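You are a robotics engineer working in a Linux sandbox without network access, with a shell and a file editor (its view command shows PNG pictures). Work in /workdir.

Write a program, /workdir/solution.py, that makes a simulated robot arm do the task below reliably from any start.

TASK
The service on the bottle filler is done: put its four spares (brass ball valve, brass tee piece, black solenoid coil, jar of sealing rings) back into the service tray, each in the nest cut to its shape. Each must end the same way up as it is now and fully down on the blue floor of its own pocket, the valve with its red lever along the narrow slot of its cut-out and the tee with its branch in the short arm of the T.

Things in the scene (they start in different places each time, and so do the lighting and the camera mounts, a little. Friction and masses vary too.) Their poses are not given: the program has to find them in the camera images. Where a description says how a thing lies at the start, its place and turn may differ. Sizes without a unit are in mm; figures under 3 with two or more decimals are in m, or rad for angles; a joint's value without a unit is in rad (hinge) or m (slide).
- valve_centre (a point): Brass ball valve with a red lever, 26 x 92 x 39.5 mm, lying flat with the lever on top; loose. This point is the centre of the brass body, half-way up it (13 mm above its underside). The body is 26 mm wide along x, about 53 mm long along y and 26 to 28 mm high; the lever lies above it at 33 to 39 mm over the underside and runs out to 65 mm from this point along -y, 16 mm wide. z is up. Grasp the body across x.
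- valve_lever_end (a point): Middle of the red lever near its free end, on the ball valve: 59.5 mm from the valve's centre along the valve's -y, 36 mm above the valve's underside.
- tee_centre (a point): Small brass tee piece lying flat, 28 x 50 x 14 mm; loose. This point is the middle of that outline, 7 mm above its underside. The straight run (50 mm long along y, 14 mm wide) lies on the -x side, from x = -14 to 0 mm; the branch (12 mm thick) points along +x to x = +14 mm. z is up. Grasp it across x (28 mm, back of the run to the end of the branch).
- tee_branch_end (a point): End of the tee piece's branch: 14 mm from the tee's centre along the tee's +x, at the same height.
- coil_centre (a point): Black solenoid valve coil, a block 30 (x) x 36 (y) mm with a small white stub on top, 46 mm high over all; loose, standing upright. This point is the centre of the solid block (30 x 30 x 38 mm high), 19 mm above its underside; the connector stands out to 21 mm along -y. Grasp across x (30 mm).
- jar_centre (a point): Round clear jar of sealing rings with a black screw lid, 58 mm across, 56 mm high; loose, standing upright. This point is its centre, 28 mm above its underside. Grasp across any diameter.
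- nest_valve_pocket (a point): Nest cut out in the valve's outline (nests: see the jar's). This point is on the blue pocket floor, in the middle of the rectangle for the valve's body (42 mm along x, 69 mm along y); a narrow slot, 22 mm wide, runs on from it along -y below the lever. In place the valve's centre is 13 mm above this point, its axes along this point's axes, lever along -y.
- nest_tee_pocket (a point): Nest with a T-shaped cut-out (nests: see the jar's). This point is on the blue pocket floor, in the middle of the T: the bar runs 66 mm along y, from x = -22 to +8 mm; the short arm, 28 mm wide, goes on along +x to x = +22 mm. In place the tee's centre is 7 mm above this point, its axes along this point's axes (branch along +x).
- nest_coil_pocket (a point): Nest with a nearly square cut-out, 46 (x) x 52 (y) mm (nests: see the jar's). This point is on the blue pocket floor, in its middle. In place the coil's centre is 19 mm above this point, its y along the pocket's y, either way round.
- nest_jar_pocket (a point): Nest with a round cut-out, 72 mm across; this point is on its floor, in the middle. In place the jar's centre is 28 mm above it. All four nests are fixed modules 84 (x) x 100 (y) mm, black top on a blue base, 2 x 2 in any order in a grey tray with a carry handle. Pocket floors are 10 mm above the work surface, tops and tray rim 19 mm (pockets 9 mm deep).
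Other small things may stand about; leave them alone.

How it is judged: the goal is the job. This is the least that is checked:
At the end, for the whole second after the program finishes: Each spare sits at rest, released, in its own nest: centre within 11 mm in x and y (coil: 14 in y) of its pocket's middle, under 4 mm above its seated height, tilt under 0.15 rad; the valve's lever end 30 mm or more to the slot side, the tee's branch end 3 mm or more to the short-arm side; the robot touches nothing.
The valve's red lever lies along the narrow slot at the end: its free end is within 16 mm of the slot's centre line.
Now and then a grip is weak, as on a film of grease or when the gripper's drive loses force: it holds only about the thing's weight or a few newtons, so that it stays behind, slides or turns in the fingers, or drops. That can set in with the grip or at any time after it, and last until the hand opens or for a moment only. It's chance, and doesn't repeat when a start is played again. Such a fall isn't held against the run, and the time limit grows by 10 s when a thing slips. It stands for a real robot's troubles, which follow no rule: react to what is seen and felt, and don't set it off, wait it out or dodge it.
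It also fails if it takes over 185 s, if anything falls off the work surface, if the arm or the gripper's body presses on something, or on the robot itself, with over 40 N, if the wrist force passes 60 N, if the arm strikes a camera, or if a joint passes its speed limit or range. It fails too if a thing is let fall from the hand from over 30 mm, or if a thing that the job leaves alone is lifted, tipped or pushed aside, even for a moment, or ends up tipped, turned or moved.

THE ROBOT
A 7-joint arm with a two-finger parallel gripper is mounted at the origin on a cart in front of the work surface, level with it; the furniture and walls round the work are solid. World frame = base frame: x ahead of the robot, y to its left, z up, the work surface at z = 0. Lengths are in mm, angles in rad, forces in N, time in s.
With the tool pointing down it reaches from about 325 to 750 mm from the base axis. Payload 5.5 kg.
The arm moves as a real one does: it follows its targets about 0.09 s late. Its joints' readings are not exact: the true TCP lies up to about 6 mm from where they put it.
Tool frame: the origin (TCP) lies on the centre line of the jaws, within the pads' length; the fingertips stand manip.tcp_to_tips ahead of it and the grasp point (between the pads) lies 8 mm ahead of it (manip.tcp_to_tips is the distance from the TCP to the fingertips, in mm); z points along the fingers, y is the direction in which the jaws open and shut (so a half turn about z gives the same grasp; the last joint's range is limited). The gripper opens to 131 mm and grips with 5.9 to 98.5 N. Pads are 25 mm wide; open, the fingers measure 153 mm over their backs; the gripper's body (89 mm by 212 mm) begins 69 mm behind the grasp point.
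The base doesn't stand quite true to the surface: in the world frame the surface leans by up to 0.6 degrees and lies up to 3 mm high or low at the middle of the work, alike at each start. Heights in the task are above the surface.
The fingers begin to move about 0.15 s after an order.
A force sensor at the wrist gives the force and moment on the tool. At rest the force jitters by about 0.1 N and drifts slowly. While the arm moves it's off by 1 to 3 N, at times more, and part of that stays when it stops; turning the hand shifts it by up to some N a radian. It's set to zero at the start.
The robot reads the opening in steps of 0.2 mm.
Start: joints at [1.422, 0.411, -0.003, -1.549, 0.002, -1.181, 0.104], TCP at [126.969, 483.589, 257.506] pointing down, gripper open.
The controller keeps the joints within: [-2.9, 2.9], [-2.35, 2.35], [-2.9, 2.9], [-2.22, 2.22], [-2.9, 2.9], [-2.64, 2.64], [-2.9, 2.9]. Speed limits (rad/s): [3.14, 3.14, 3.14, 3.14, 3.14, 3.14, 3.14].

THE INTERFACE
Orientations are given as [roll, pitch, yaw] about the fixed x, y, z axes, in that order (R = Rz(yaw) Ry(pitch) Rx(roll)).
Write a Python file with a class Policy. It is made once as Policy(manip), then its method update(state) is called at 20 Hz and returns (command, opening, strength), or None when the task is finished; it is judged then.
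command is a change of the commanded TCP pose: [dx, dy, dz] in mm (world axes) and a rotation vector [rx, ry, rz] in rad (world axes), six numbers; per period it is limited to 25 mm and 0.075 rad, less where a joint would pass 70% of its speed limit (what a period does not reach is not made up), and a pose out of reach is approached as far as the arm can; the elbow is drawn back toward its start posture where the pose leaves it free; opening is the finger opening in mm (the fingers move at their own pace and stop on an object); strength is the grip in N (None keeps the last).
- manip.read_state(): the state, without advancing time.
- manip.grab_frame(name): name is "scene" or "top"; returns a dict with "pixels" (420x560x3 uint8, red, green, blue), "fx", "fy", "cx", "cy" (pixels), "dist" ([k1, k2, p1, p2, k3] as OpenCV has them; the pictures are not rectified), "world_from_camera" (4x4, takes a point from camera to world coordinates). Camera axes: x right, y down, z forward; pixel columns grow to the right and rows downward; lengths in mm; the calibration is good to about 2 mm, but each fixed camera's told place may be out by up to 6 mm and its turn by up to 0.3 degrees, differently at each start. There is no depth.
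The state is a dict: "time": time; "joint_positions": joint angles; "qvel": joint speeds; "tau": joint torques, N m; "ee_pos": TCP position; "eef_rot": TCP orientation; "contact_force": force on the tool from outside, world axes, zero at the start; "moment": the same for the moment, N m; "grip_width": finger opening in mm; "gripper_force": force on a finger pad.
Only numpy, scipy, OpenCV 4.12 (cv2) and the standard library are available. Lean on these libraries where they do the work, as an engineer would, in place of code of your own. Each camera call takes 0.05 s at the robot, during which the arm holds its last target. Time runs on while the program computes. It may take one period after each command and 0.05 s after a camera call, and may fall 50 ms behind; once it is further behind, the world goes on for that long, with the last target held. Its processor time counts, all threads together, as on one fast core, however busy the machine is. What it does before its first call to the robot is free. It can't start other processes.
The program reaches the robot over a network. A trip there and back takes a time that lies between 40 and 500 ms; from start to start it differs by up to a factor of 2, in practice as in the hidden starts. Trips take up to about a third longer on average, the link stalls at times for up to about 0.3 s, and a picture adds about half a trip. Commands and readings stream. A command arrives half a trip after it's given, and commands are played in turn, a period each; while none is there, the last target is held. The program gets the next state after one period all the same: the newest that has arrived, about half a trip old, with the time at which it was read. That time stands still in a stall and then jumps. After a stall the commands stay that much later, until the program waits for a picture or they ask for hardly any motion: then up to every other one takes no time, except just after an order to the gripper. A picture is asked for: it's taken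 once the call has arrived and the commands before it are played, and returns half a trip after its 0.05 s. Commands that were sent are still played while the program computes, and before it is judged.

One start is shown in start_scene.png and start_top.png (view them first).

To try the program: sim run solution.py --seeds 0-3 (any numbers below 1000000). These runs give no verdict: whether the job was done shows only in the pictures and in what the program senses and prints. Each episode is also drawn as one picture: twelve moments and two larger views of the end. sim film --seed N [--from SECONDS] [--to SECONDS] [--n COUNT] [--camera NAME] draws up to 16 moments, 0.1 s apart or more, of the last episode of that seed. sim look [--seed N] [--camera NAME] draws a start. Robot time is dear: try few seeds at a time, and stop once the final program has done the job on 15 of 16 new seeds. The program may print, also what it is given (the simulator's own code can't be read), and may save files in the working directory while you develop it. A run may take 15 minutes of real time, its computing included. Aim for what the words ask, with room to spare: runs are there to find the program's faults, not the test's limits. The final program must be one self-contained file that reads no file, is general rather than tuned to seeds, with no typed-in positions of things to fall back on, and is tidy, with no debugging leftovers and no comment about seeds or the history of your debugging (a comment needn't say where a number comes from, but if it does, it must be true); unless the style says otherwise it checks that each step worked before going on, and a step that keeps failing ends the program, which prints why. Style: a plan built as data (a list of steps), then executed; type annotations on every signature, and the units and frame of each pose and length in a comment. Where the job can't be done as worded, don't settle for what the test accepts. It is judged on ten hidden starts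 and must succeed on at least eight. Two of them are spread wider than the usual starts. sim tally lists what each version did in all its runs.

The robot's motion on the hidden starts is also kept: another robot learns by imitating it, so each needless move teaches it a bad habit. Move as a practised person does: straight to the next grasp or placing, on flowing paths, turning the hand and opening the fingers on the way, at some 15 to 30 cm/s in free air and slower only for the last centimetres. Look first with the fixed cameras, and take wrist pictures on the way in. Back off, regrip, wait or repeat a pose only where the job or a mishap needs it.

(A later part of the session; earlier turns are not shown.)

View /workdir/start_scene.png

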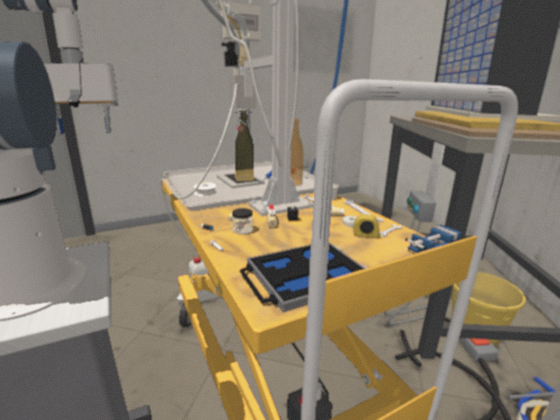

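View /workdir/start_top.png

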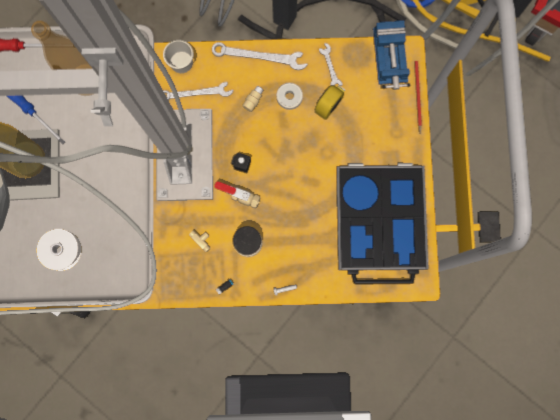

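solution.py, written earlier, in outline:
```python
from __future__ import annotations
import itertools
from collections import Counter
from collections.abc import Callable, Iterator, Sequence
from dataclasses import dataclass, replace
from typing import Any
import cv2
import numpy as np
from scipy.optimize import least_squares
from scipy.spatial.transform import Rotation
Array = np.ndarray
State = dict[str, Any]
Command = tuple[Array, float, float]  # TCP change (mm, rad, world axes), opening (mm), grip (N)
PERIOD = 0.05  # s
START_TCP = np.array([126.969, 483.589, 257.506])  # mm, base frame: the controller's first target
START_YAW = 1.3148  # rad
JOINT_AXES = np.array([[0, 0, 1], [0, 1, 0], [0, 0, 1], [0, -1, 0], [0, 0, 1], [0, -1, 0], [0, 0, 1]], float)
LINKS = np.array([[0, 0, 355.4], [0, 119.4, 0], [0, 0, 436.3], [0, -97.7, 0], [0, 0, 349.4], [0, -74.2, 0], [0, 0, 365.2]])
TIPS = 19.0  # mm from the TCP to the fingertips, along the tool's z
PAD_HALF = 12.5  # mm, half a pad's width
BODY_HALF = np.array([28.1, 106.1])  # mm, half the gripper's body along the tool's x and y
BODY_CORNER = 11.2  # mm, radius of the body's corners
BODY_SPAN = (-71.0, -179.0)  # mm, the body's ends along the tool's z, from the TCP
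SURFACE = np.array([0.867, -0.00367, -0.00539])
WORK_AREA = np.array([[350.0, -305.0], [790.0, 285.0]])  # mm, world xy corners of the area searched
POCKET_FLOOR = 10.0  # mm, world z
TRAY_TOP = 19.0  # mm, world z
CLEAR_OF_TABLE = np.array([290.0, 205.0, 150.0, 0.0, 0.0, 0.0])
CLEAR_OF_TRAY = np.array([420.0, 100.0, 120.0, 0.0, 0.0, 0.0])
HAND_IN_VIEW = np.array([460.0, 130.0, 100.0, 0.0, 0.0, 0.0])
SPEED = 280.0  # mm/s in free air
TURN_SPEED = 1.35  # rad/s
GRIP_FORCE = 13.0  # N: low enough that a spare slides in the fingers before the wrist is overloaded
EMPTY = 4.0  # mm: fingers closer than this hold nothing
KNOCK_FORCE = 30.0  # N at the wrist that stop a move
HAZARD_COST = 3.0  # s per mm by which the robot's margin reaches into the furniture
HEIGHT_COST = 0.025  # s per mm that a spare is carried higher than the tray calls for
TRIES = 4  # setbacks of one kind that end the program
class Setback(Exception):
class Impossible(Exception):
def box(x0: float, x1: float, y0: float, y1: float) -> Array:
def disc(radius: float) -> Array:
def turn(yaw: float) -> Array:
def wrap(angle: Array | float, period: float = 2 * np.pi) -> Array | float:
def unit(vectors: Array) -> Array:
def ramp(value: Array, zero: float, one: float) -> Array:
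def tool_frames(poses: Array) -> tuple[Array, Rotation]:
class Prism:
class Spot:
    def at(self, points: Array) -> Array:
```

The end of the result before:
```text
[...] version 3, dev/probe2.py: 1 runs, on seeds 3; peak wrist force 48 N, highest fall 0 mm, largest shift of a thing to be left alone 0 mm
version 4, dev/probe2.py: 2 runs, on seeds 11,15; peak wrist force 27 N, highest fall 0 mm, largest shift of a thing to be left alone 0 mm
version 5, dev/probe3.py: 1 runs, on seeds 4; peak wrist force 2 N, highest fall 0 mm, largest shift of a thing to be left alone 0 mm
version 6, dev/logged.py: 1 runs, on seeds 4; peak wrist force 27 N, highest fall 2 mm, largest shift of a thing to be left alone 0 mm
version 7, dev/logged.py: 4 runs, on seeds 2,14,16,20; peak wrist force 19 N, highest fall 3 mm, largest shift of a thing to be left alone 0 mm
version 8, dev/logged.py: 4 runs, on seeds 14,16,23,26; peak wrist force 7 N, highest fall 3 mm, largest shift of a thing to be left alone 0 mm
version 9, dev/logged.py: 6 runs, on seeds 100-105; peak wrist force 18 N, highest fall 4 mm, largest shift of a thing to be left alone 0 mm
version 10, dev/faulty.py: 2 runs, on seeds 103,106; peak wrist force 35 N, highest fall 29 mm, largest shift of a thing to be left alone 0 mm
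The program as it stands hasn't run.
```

```bash
cd /workdir && sed -n 312,368p solution.py; python3 -m pyflakes solution.py; awk 'length>130' solution.py | wc -l; sim run solution.py --seeds 300-303
```

```text
    """Centroid (mm) and direction of the long axis (rad) of an outline."""
    m = cv2.moments(outline)
    return np.array([m["m10"], m["m01"]]) / m["m00"], np.arctan2(2 * m["mu11"], m["mu20"] - m["mu02"]) / 2


def peaks(cue: Array, level: float, least: float) -> list[Array]:
    """World points, mm, of the highest peaks over least in a cue made of the work plan at level, away from its border."""
    summits = (cue > least) & (cue == cv2.dilate(cue, np.ones((31, 31))))
    rows, columns = np.nonzero(np.pad(summits[10:-10, 10:-10], 10))
    return [np.r_[WORK_AREA[0] + (columns[i], rows[i]), level] for i in np.argsort(-cue[rows, columns])[:10]]


Sightings = Iterator[tuple[Array, Array]]  # a world point (mm) where a mark may be, and the yaws (rad) to try


def sight_valve(view: View) -> Sightings:
    """Red patches of the lever's size and breadth."""
    red, green, _ = cv2.split(view.work_plan(38))
    redness = (red - green) / (red + green)
    for above_table in (0.22, 0.12, 0.35):
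        broad = cv2.morphologyEx((redness > np.median(redness) + above_table).astype(np.uint8), cv2.MORPH_OPEN, ring(5, -1))
        for centre, axis in map(centre_and_axis, patches(broad, 350, 1100)):
            yield np.r_[centre, 38], axis + np.array([-np.pi / 2, np.pi / 2])


def brass(image: Array) -> Array:
    """By how many grey levels slim, pale, warm things stand out of a plan."""
    relief = cv2.morphologyEx(image.min(2), cv2.MORPH_TOPHAT, np.ones((25, 25)))
    return np.maximum(relief - 10, 0) * ramp(coolness(image), -0.02, -0.07) * ramp(image[..., 1] / image[..., 0], 0.6, 0.72)


def sight_tee(view: View) -> Sightings:
    """Slim patches of pale brass."""
    for seen in peaks(cv2.GaussianBlur(ramp(brass(view.work_plan(8)), 10, 40), (0, 0), 9), 8, 0.2):
        yield seen, np.arange(0, 2 * np.pi, 0.17)


def sight_coil(view: View) -> Sightings:
    """White dots with black all round."""
    image = view.work_plan(45)
    contrast = cv2.GaussianBlur(image.min(2), (0, 0), 2) - cv2.dilate(image[..., 0], ring(10))
    for seen in peaks(cv2.GaussianBlur(contrast, (0, 0), 1), 45, 15):
        yield seen, np.arange(0, 2 * np.pi, 0.15)


def sight_jar(view: View) -> Sightings:
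    """Plain dark discs of the lid's size."""
    image = view.work_plan(60)
    edges, model = edge_field(image, 2.0), model_edges(np.pad(ring(28, -1), 5).astype(np.float32))
    roundness = sum(cv2.filter2D(edges[..., i], -1, model[..., i]) for i in (0, 1))
    unlike_lid = np.maximum(ramp(image.max(2), 130, 160), ramp(coolness(image), 0.12, 0.2))
    for seen in peaks(roundness * (cv2.blur(unlike_lid, (35, 35)) < 0.1), 60, 0.25):
        yield seen, np.zeros(1)


def pocket(centroid: tuple[float, float], *outlines: Array) -> Shape:
    """The blue that shows of a pocket's floor; centroid and outlines in mm, in the pocket's frame."""
2
seed 300: ran (36.09 s, 1.0 s of it while the program computed)
  peaks (forces smoothed over 0.04 s; joint_speed as a share of its limit): {'wrist_N': 5.75, 'joint_speed': 0.45}
  printed:
    23.7 s: the valve slipped from the fingers
    34.5 s: all four spares are seen seated in their nests
seed 301: ran (31.5 s, 0.82 s of it while the program computed)
  peaks (forces smoothed over 0.04 s; joint_speed as a share of its limit): {'wrist_N': 7.28, 'joint_speed': 0.47}
  printed:
    30.0 s: all four spares are seen seated in their nests
seed 302: ran (29.66 s, 1.6 s of it while the program computed)
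  peaks (forces smoothed over 0.04 s; joint_speed as a share of its limit): {'wrist_N': 2.53, 'joint_speed': 0.49}
  printed:
    12.5 s: the coil is not squarely in the fingers
    17.5 s: the coil is not squarely in the fingers
    22.9 s: the coil is not squarely in the fingers
    28.1 s: the coil is not squarely in the fingers
    Stopped: the coil is not squarely in the fingers, 4 times over
seed 303: ran (31.64 s, 0.62 s of it while the program computed)
  peaks (forces smoothed over 0.04 s; joint_speed as a share of its limit): {'wrist_N': 7.16, 'joint_speed': 0.42}
  printed:
    30.1 s: all four spares are seen seated in their nests
seed 300 drawn, picture: /workdir/pics/film_28_300.png
seed 301 drawn, picture: /workdir/pics/film_28_301.png
seed 302 drawn, picture: /workdir/pics/film_28_302.png
seed 303 drawn, picture: /workdir/pics/film_28_303.png
4 run
```

View /workdir/pics/film_28_302.png

View /workdir/pics/film_28_300.png

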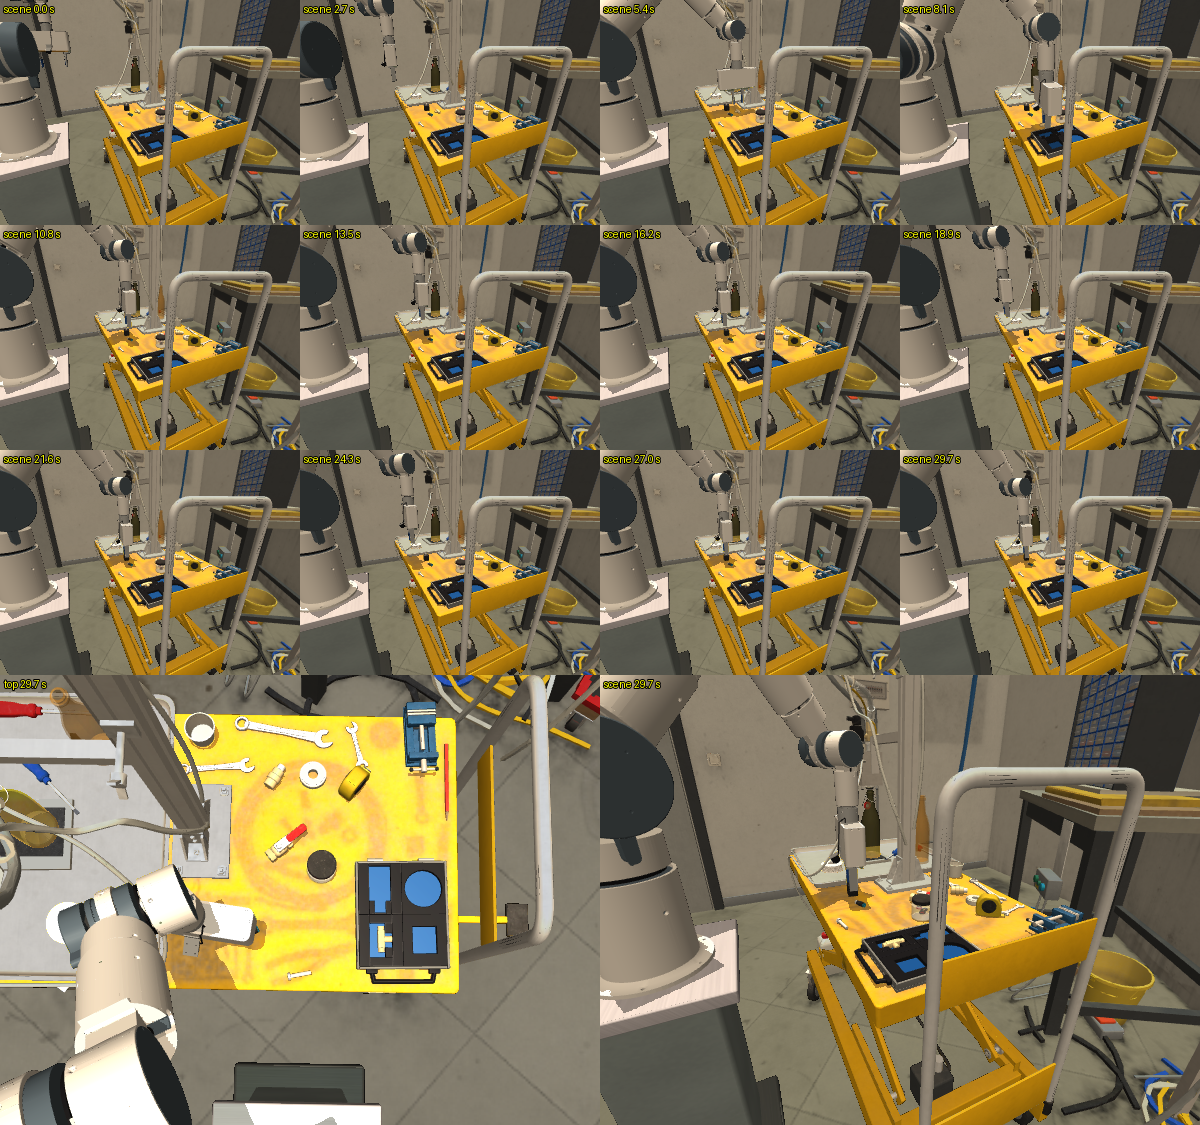

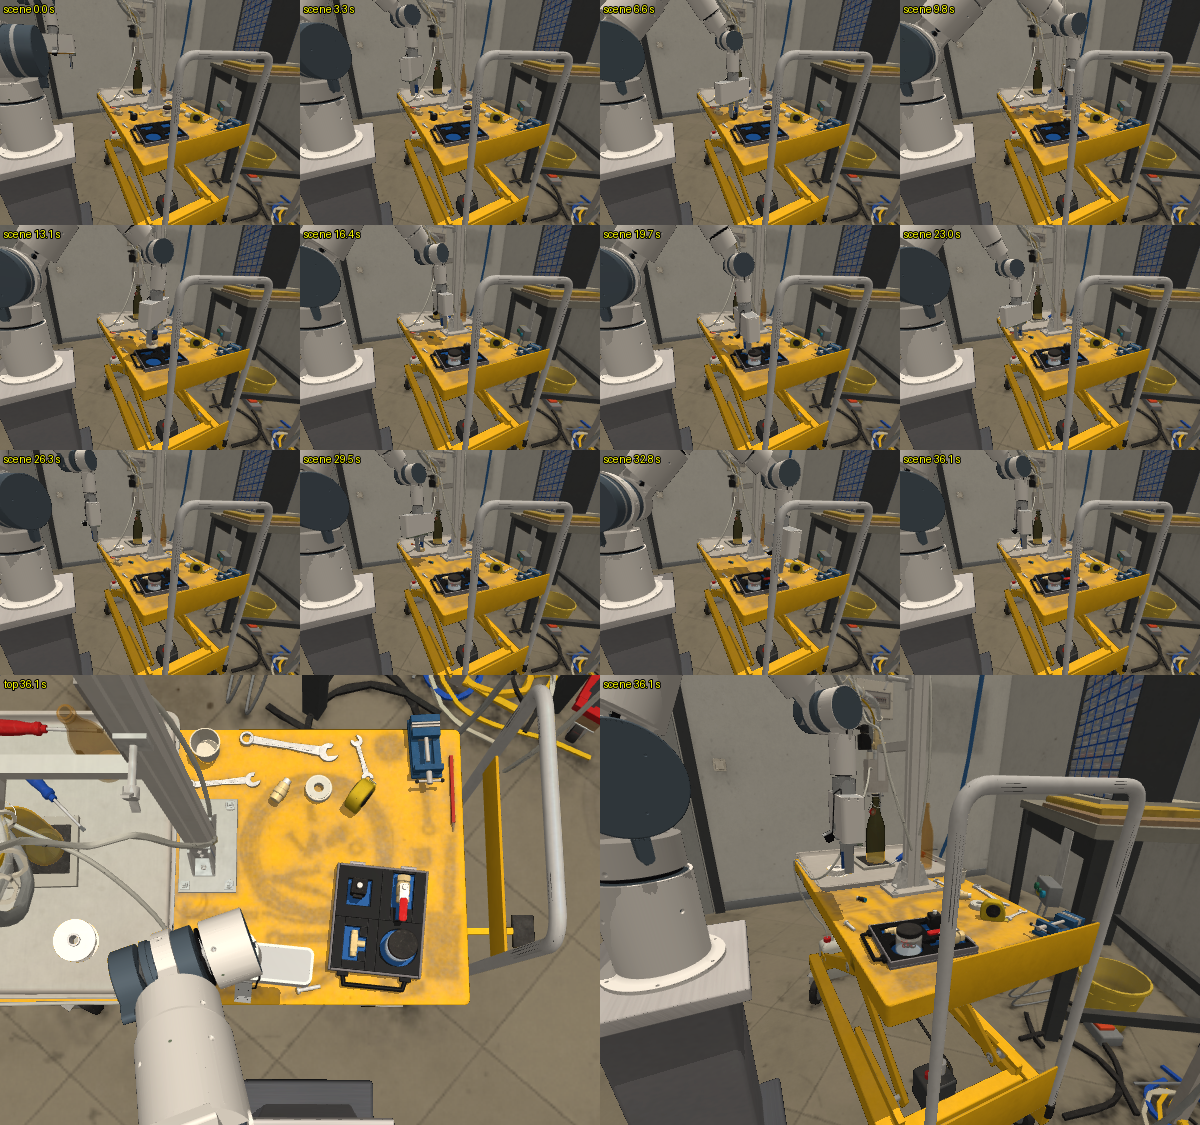

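```bash
cd /workdir && cat dev/tv2.py; sim look --seed 302 --camera top; sim film --seed 302 --from 10 --to 15 --n 8 --camera top; ls data | head -20
```

```text
import sys,pickle,glob,time;sys.path.insert(0,'.')
from solution import *
ref=pickle.load(open('data/F.pkl','rb'))[1]['top'];rng=np.random.default_rng(1)
Fs=[]
for fn in sorted(glob.glob('looks/s*.png')):
    f=dict(ref);f['pixels']=cv2.imread(fn)[...,::-1].copy();Fs.append((fn,f))
for fn in sorted(glob.glob('data/r_*')): Fs.append((fn,pickle.load(open(fn,'rb'))['fr'][0][0]))
S=[];T=[]
for fn,f in Fs:
    res=[]
    for k in range(2):
        g=dict(f)
        if k: g['pixels']=np.clip(f['pixels']*rng.uniform(.75,1.15)*rng.uniform(.94,1.06,3)+rng.uniform(0,10)+rng.normal(0,1.5,f['pixels'].shape),0,255).astype(np.uint8)
        e=rng.uniform(-8,8,2)*k;t=time.process_time()
        try: sc=survey(View(g,e),None).shifted(e);res.append(sc)
        except Exception as x: print(fn,k,repr(x));continue
        T.append(time.process_time()-t);S.append([s.score for s in sc.loose.values()]+[s.score for s in sc.nests.values()])
        if min(S[-1])<.53: print(fn,k,np.round(S[-1],2))
    if len(res)==2:
        for kind in('loose','nests'):
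            for n in SPARES:
                a,b=(getattr(r,kind)[n] for r in res);d=np.linalg.norm(a.xy-b.xy);y=abs(wrap(a.yaw-b.yaw,SPARES[n].symmetry or 1e-3))
                if d>1.6 or y>.09: print(fn,kind,n,'differs',round(d,1),round(y,2))
print(len(S),np.min(S,0).round(2),np.mean(T),np.max(T))
picture: /workdir/pics/look_130.png
picture: /workdir/pics/part_0_302.png
F.pkl
looks.pkl
p0_0.pkl
p0_1.pkl
p1_0.pkl
p2_222833624.pkl
p2_222874282.pkl
p2_222877307.pkl
p3_223025359.pkl
r_922403915.pkl
r_922423600.pkl
r_922424023.pkl
r_922424045.pkl
r_922426312.pkl
r_922447580.pkl
r_922447621.pkl
r_922447761.pkl
r_922447825.pkl
r_922461213.pkl
r_922463710.pkl
```

```bash
cd /workdir && cp pics/look_130.png looks/s302.png; cat > dev/tk.py <<'E'
import sys,pickle;sys.path.insert(0,'.')
from solution import *
ref=pickle.load(open('data/F.pkl','rb'))[1]['top']
f=dict(ref);f['pixels']=cv2.imread('looks/s302.png')[...,::-1].copy();print(f['pixels'].shape)
v=View(f,np.zeros(2));sc=survey(v,None);print(sc.loose)
s=sc.loose['coil']
seen=next(sight_coil(v))[0]
for y in np.arange(0,6.28,.15): print(round(y,2),round(fit(v,SPARES['coil'].shape,seen,0.,np.array([y])).score,2),end=' | ')
c=s.xy-50
im=v.plan(c,(100,100),45).astype(np.uint8)[...,::-1];d=draw(v,SPARES['coil'].shape.prisms,s,c,(100,100),45)
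cv2.imwrite('pics/x.png',cv2.resize(np.hstack([im,np.dstack([d*255]*3).astype(np.uint8)]),None,fx=5,fy=5,interpolation=cv2.INTER_CUBIC))
E
python3 dev/tk.py
```

View /workdir/pics/part_0_302.png

View /workdir/pics/x.png

```text
(420, 560, 3)
{'valve': Spot(xy=array([663.06228327,  60.17218234]), yaw=np.float64(0.684328954883199), base=0.0, score=0.7952924966812134), 'tee': Spot(xy=array([555.00432425, 136.20790331]), yaw=np.float64(3.1000000000000005), base=0.0, score=0.8805438876152039), 'coil': Spot(xy=array([511.33333333, 195.33333333]), yaw=np.float64(2.9800000000000004), base=0.0, score=0.7749373316764832), 'jar': Spot(xy=array([624.82319852, -20.48539702]), yaw=np.float64(0.0), base=0.0, score=0.9083443880081177)}
0.0 0.5 | 0.15 0.47 | 0.3 0.42 | 0.45 0.37 | 0.6 0.33 | 0.75 0.34 | 0.9 0.38 | 1.05 0.47 | 1.2 0.56 | 1.35 0.64 | 1.5 0.58 | 1.65 0.49 | 1.8 0.45 | 1.95 0.36 | 2.1 0.3 | 2.25 0.31 | 2.4 0.37 | 2.55 0.45 | 2.7 0.56 | 2.85 0.71 | 3.0 0.77 | 3.15 0.66 | 3.3 0.48 | 3.45 0.43 | 3.6 0.36 | 3.75 0.33 | 3.9 0.32 | 4.05 0.35 | 4.2 0.4 | 4.35 0.52 | 4.5 0.6 | 4.65 0.55 | 4.8 0.45 | 4.95 0.39 | 5.1 0.39 | 5.25 0.34 | 5.4 0.3 | 5.55 0.33 | 5.7 0.43 | 5.85 0.55 | 6.0 0.58 | 6.15 0.54 |
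```

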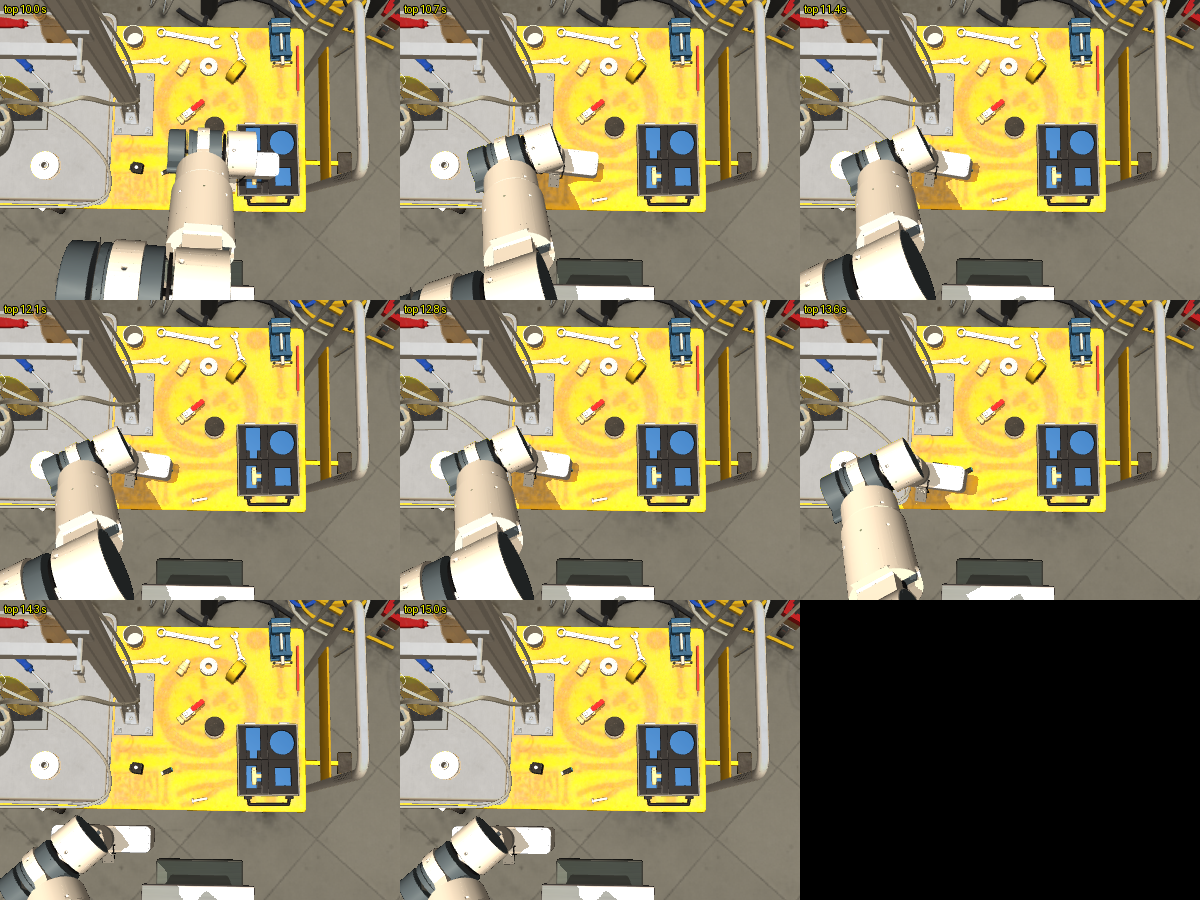

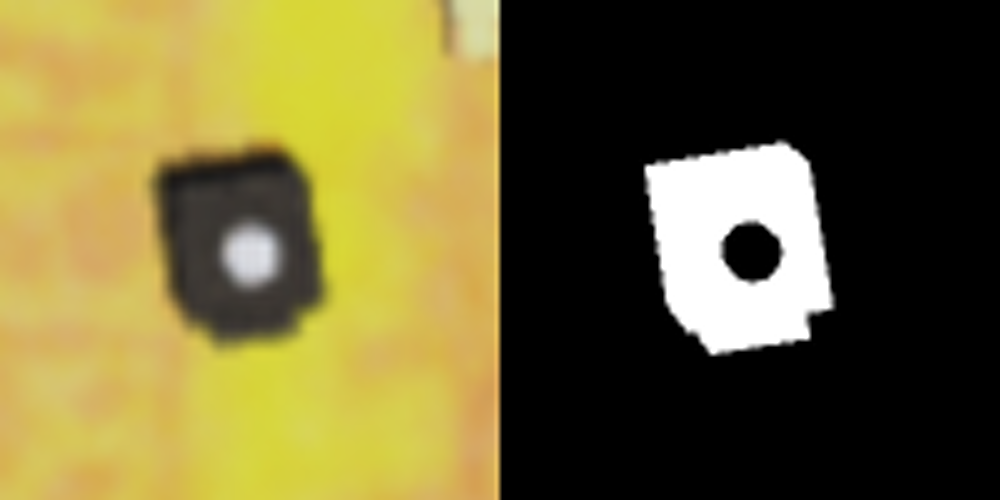

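```bash
cd /workdir && cat >> dev/tail.py <<'E'
_lg=Policy.let_go
def _let_go(s,o):
    print(f"{s.state['time']:.1f} let go from w={s.state['grip_width']:.1f} held={s.held_width:.1f} f={s.state['gripper_force']:.1f} pose={s.pose.round(2)}")
    yield from _lg(s,o)
Policy.let_go=_let_go
E
sed 's/^TRIES = 4/TRIES = 1/' solution.py | cat - dev/tail.py > dev/logged.py; sim run dev/logged.py --seeds 302; cat dev/tl.py
```

```text
seed 302: ran (13.92 s, 0.47 s of it while the program computed)
  peaks (forces smoothed over 0.04 s; joint_speed as a share of its limit): {'wrist_N': 1.89, 'joint_speed': 0.49}
  printed:
    4.6 camera error [8.2 2.5]
    6.1 grip tee w=27.8 f=13.0 pose=[523.51 114.73   8.1   -1.61   0.     0.  ] miss=[-1.6 -0.6 -6. ] F=[-0.8 -0.5 -0.8] q7=1.76 unchecked=set()
    8.8 release tee miss=[-0.1  0.2 -3.3] Fmax=[ 1.4 -0.3 -0.2] q7=-0.13
    12.0 let go from w=29.9 held=29.9 f=13.0 pose=[478.59 177.16  21.6   -0.14   0.     0.  ]
    12.4 s: the coil is not squarely in the fingers
    Stopped: the coil is not squarely in the fingers, 1 times over
    /workdir/data/r_922663704.pkl
    maxF 2.8 at 9.3; nearest furniture (np.float64(31.5), 0, 3.8); q3 -0.41; max|q| [1.42 0.88 0.41 1.9  0.35 1.18 1.79]
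        tee (array([7.7, 2. ]), -0.02, 0.82)
seed 302 drawn, picture: /workdir/pics/film_29_302.png
1 run
import sys,pickle;sys.path.insert(0,'.')
from solution import *
np.set_printoptions(precision=1,suppress=True,linewidth=220)
D=pickle.load(open(sys.argv[1],'rb'));a,b=map(float,sys.argv[2:4])
for st,p,o in D['log']:
    if a<=st['time']<=b: print(f"{st['time']:.2f}",tool_frames(p)[0],f"{p[3]:.2f}",round(o),'|',st['ee_pos'],f"{st['eef_rot'][2]:.2f}",f"w{st['grip_width']:.1f} f{st['gripper_force']:.1f}",st['contact_force'],f"{st['joint_positions'][2]:.2f}")
```

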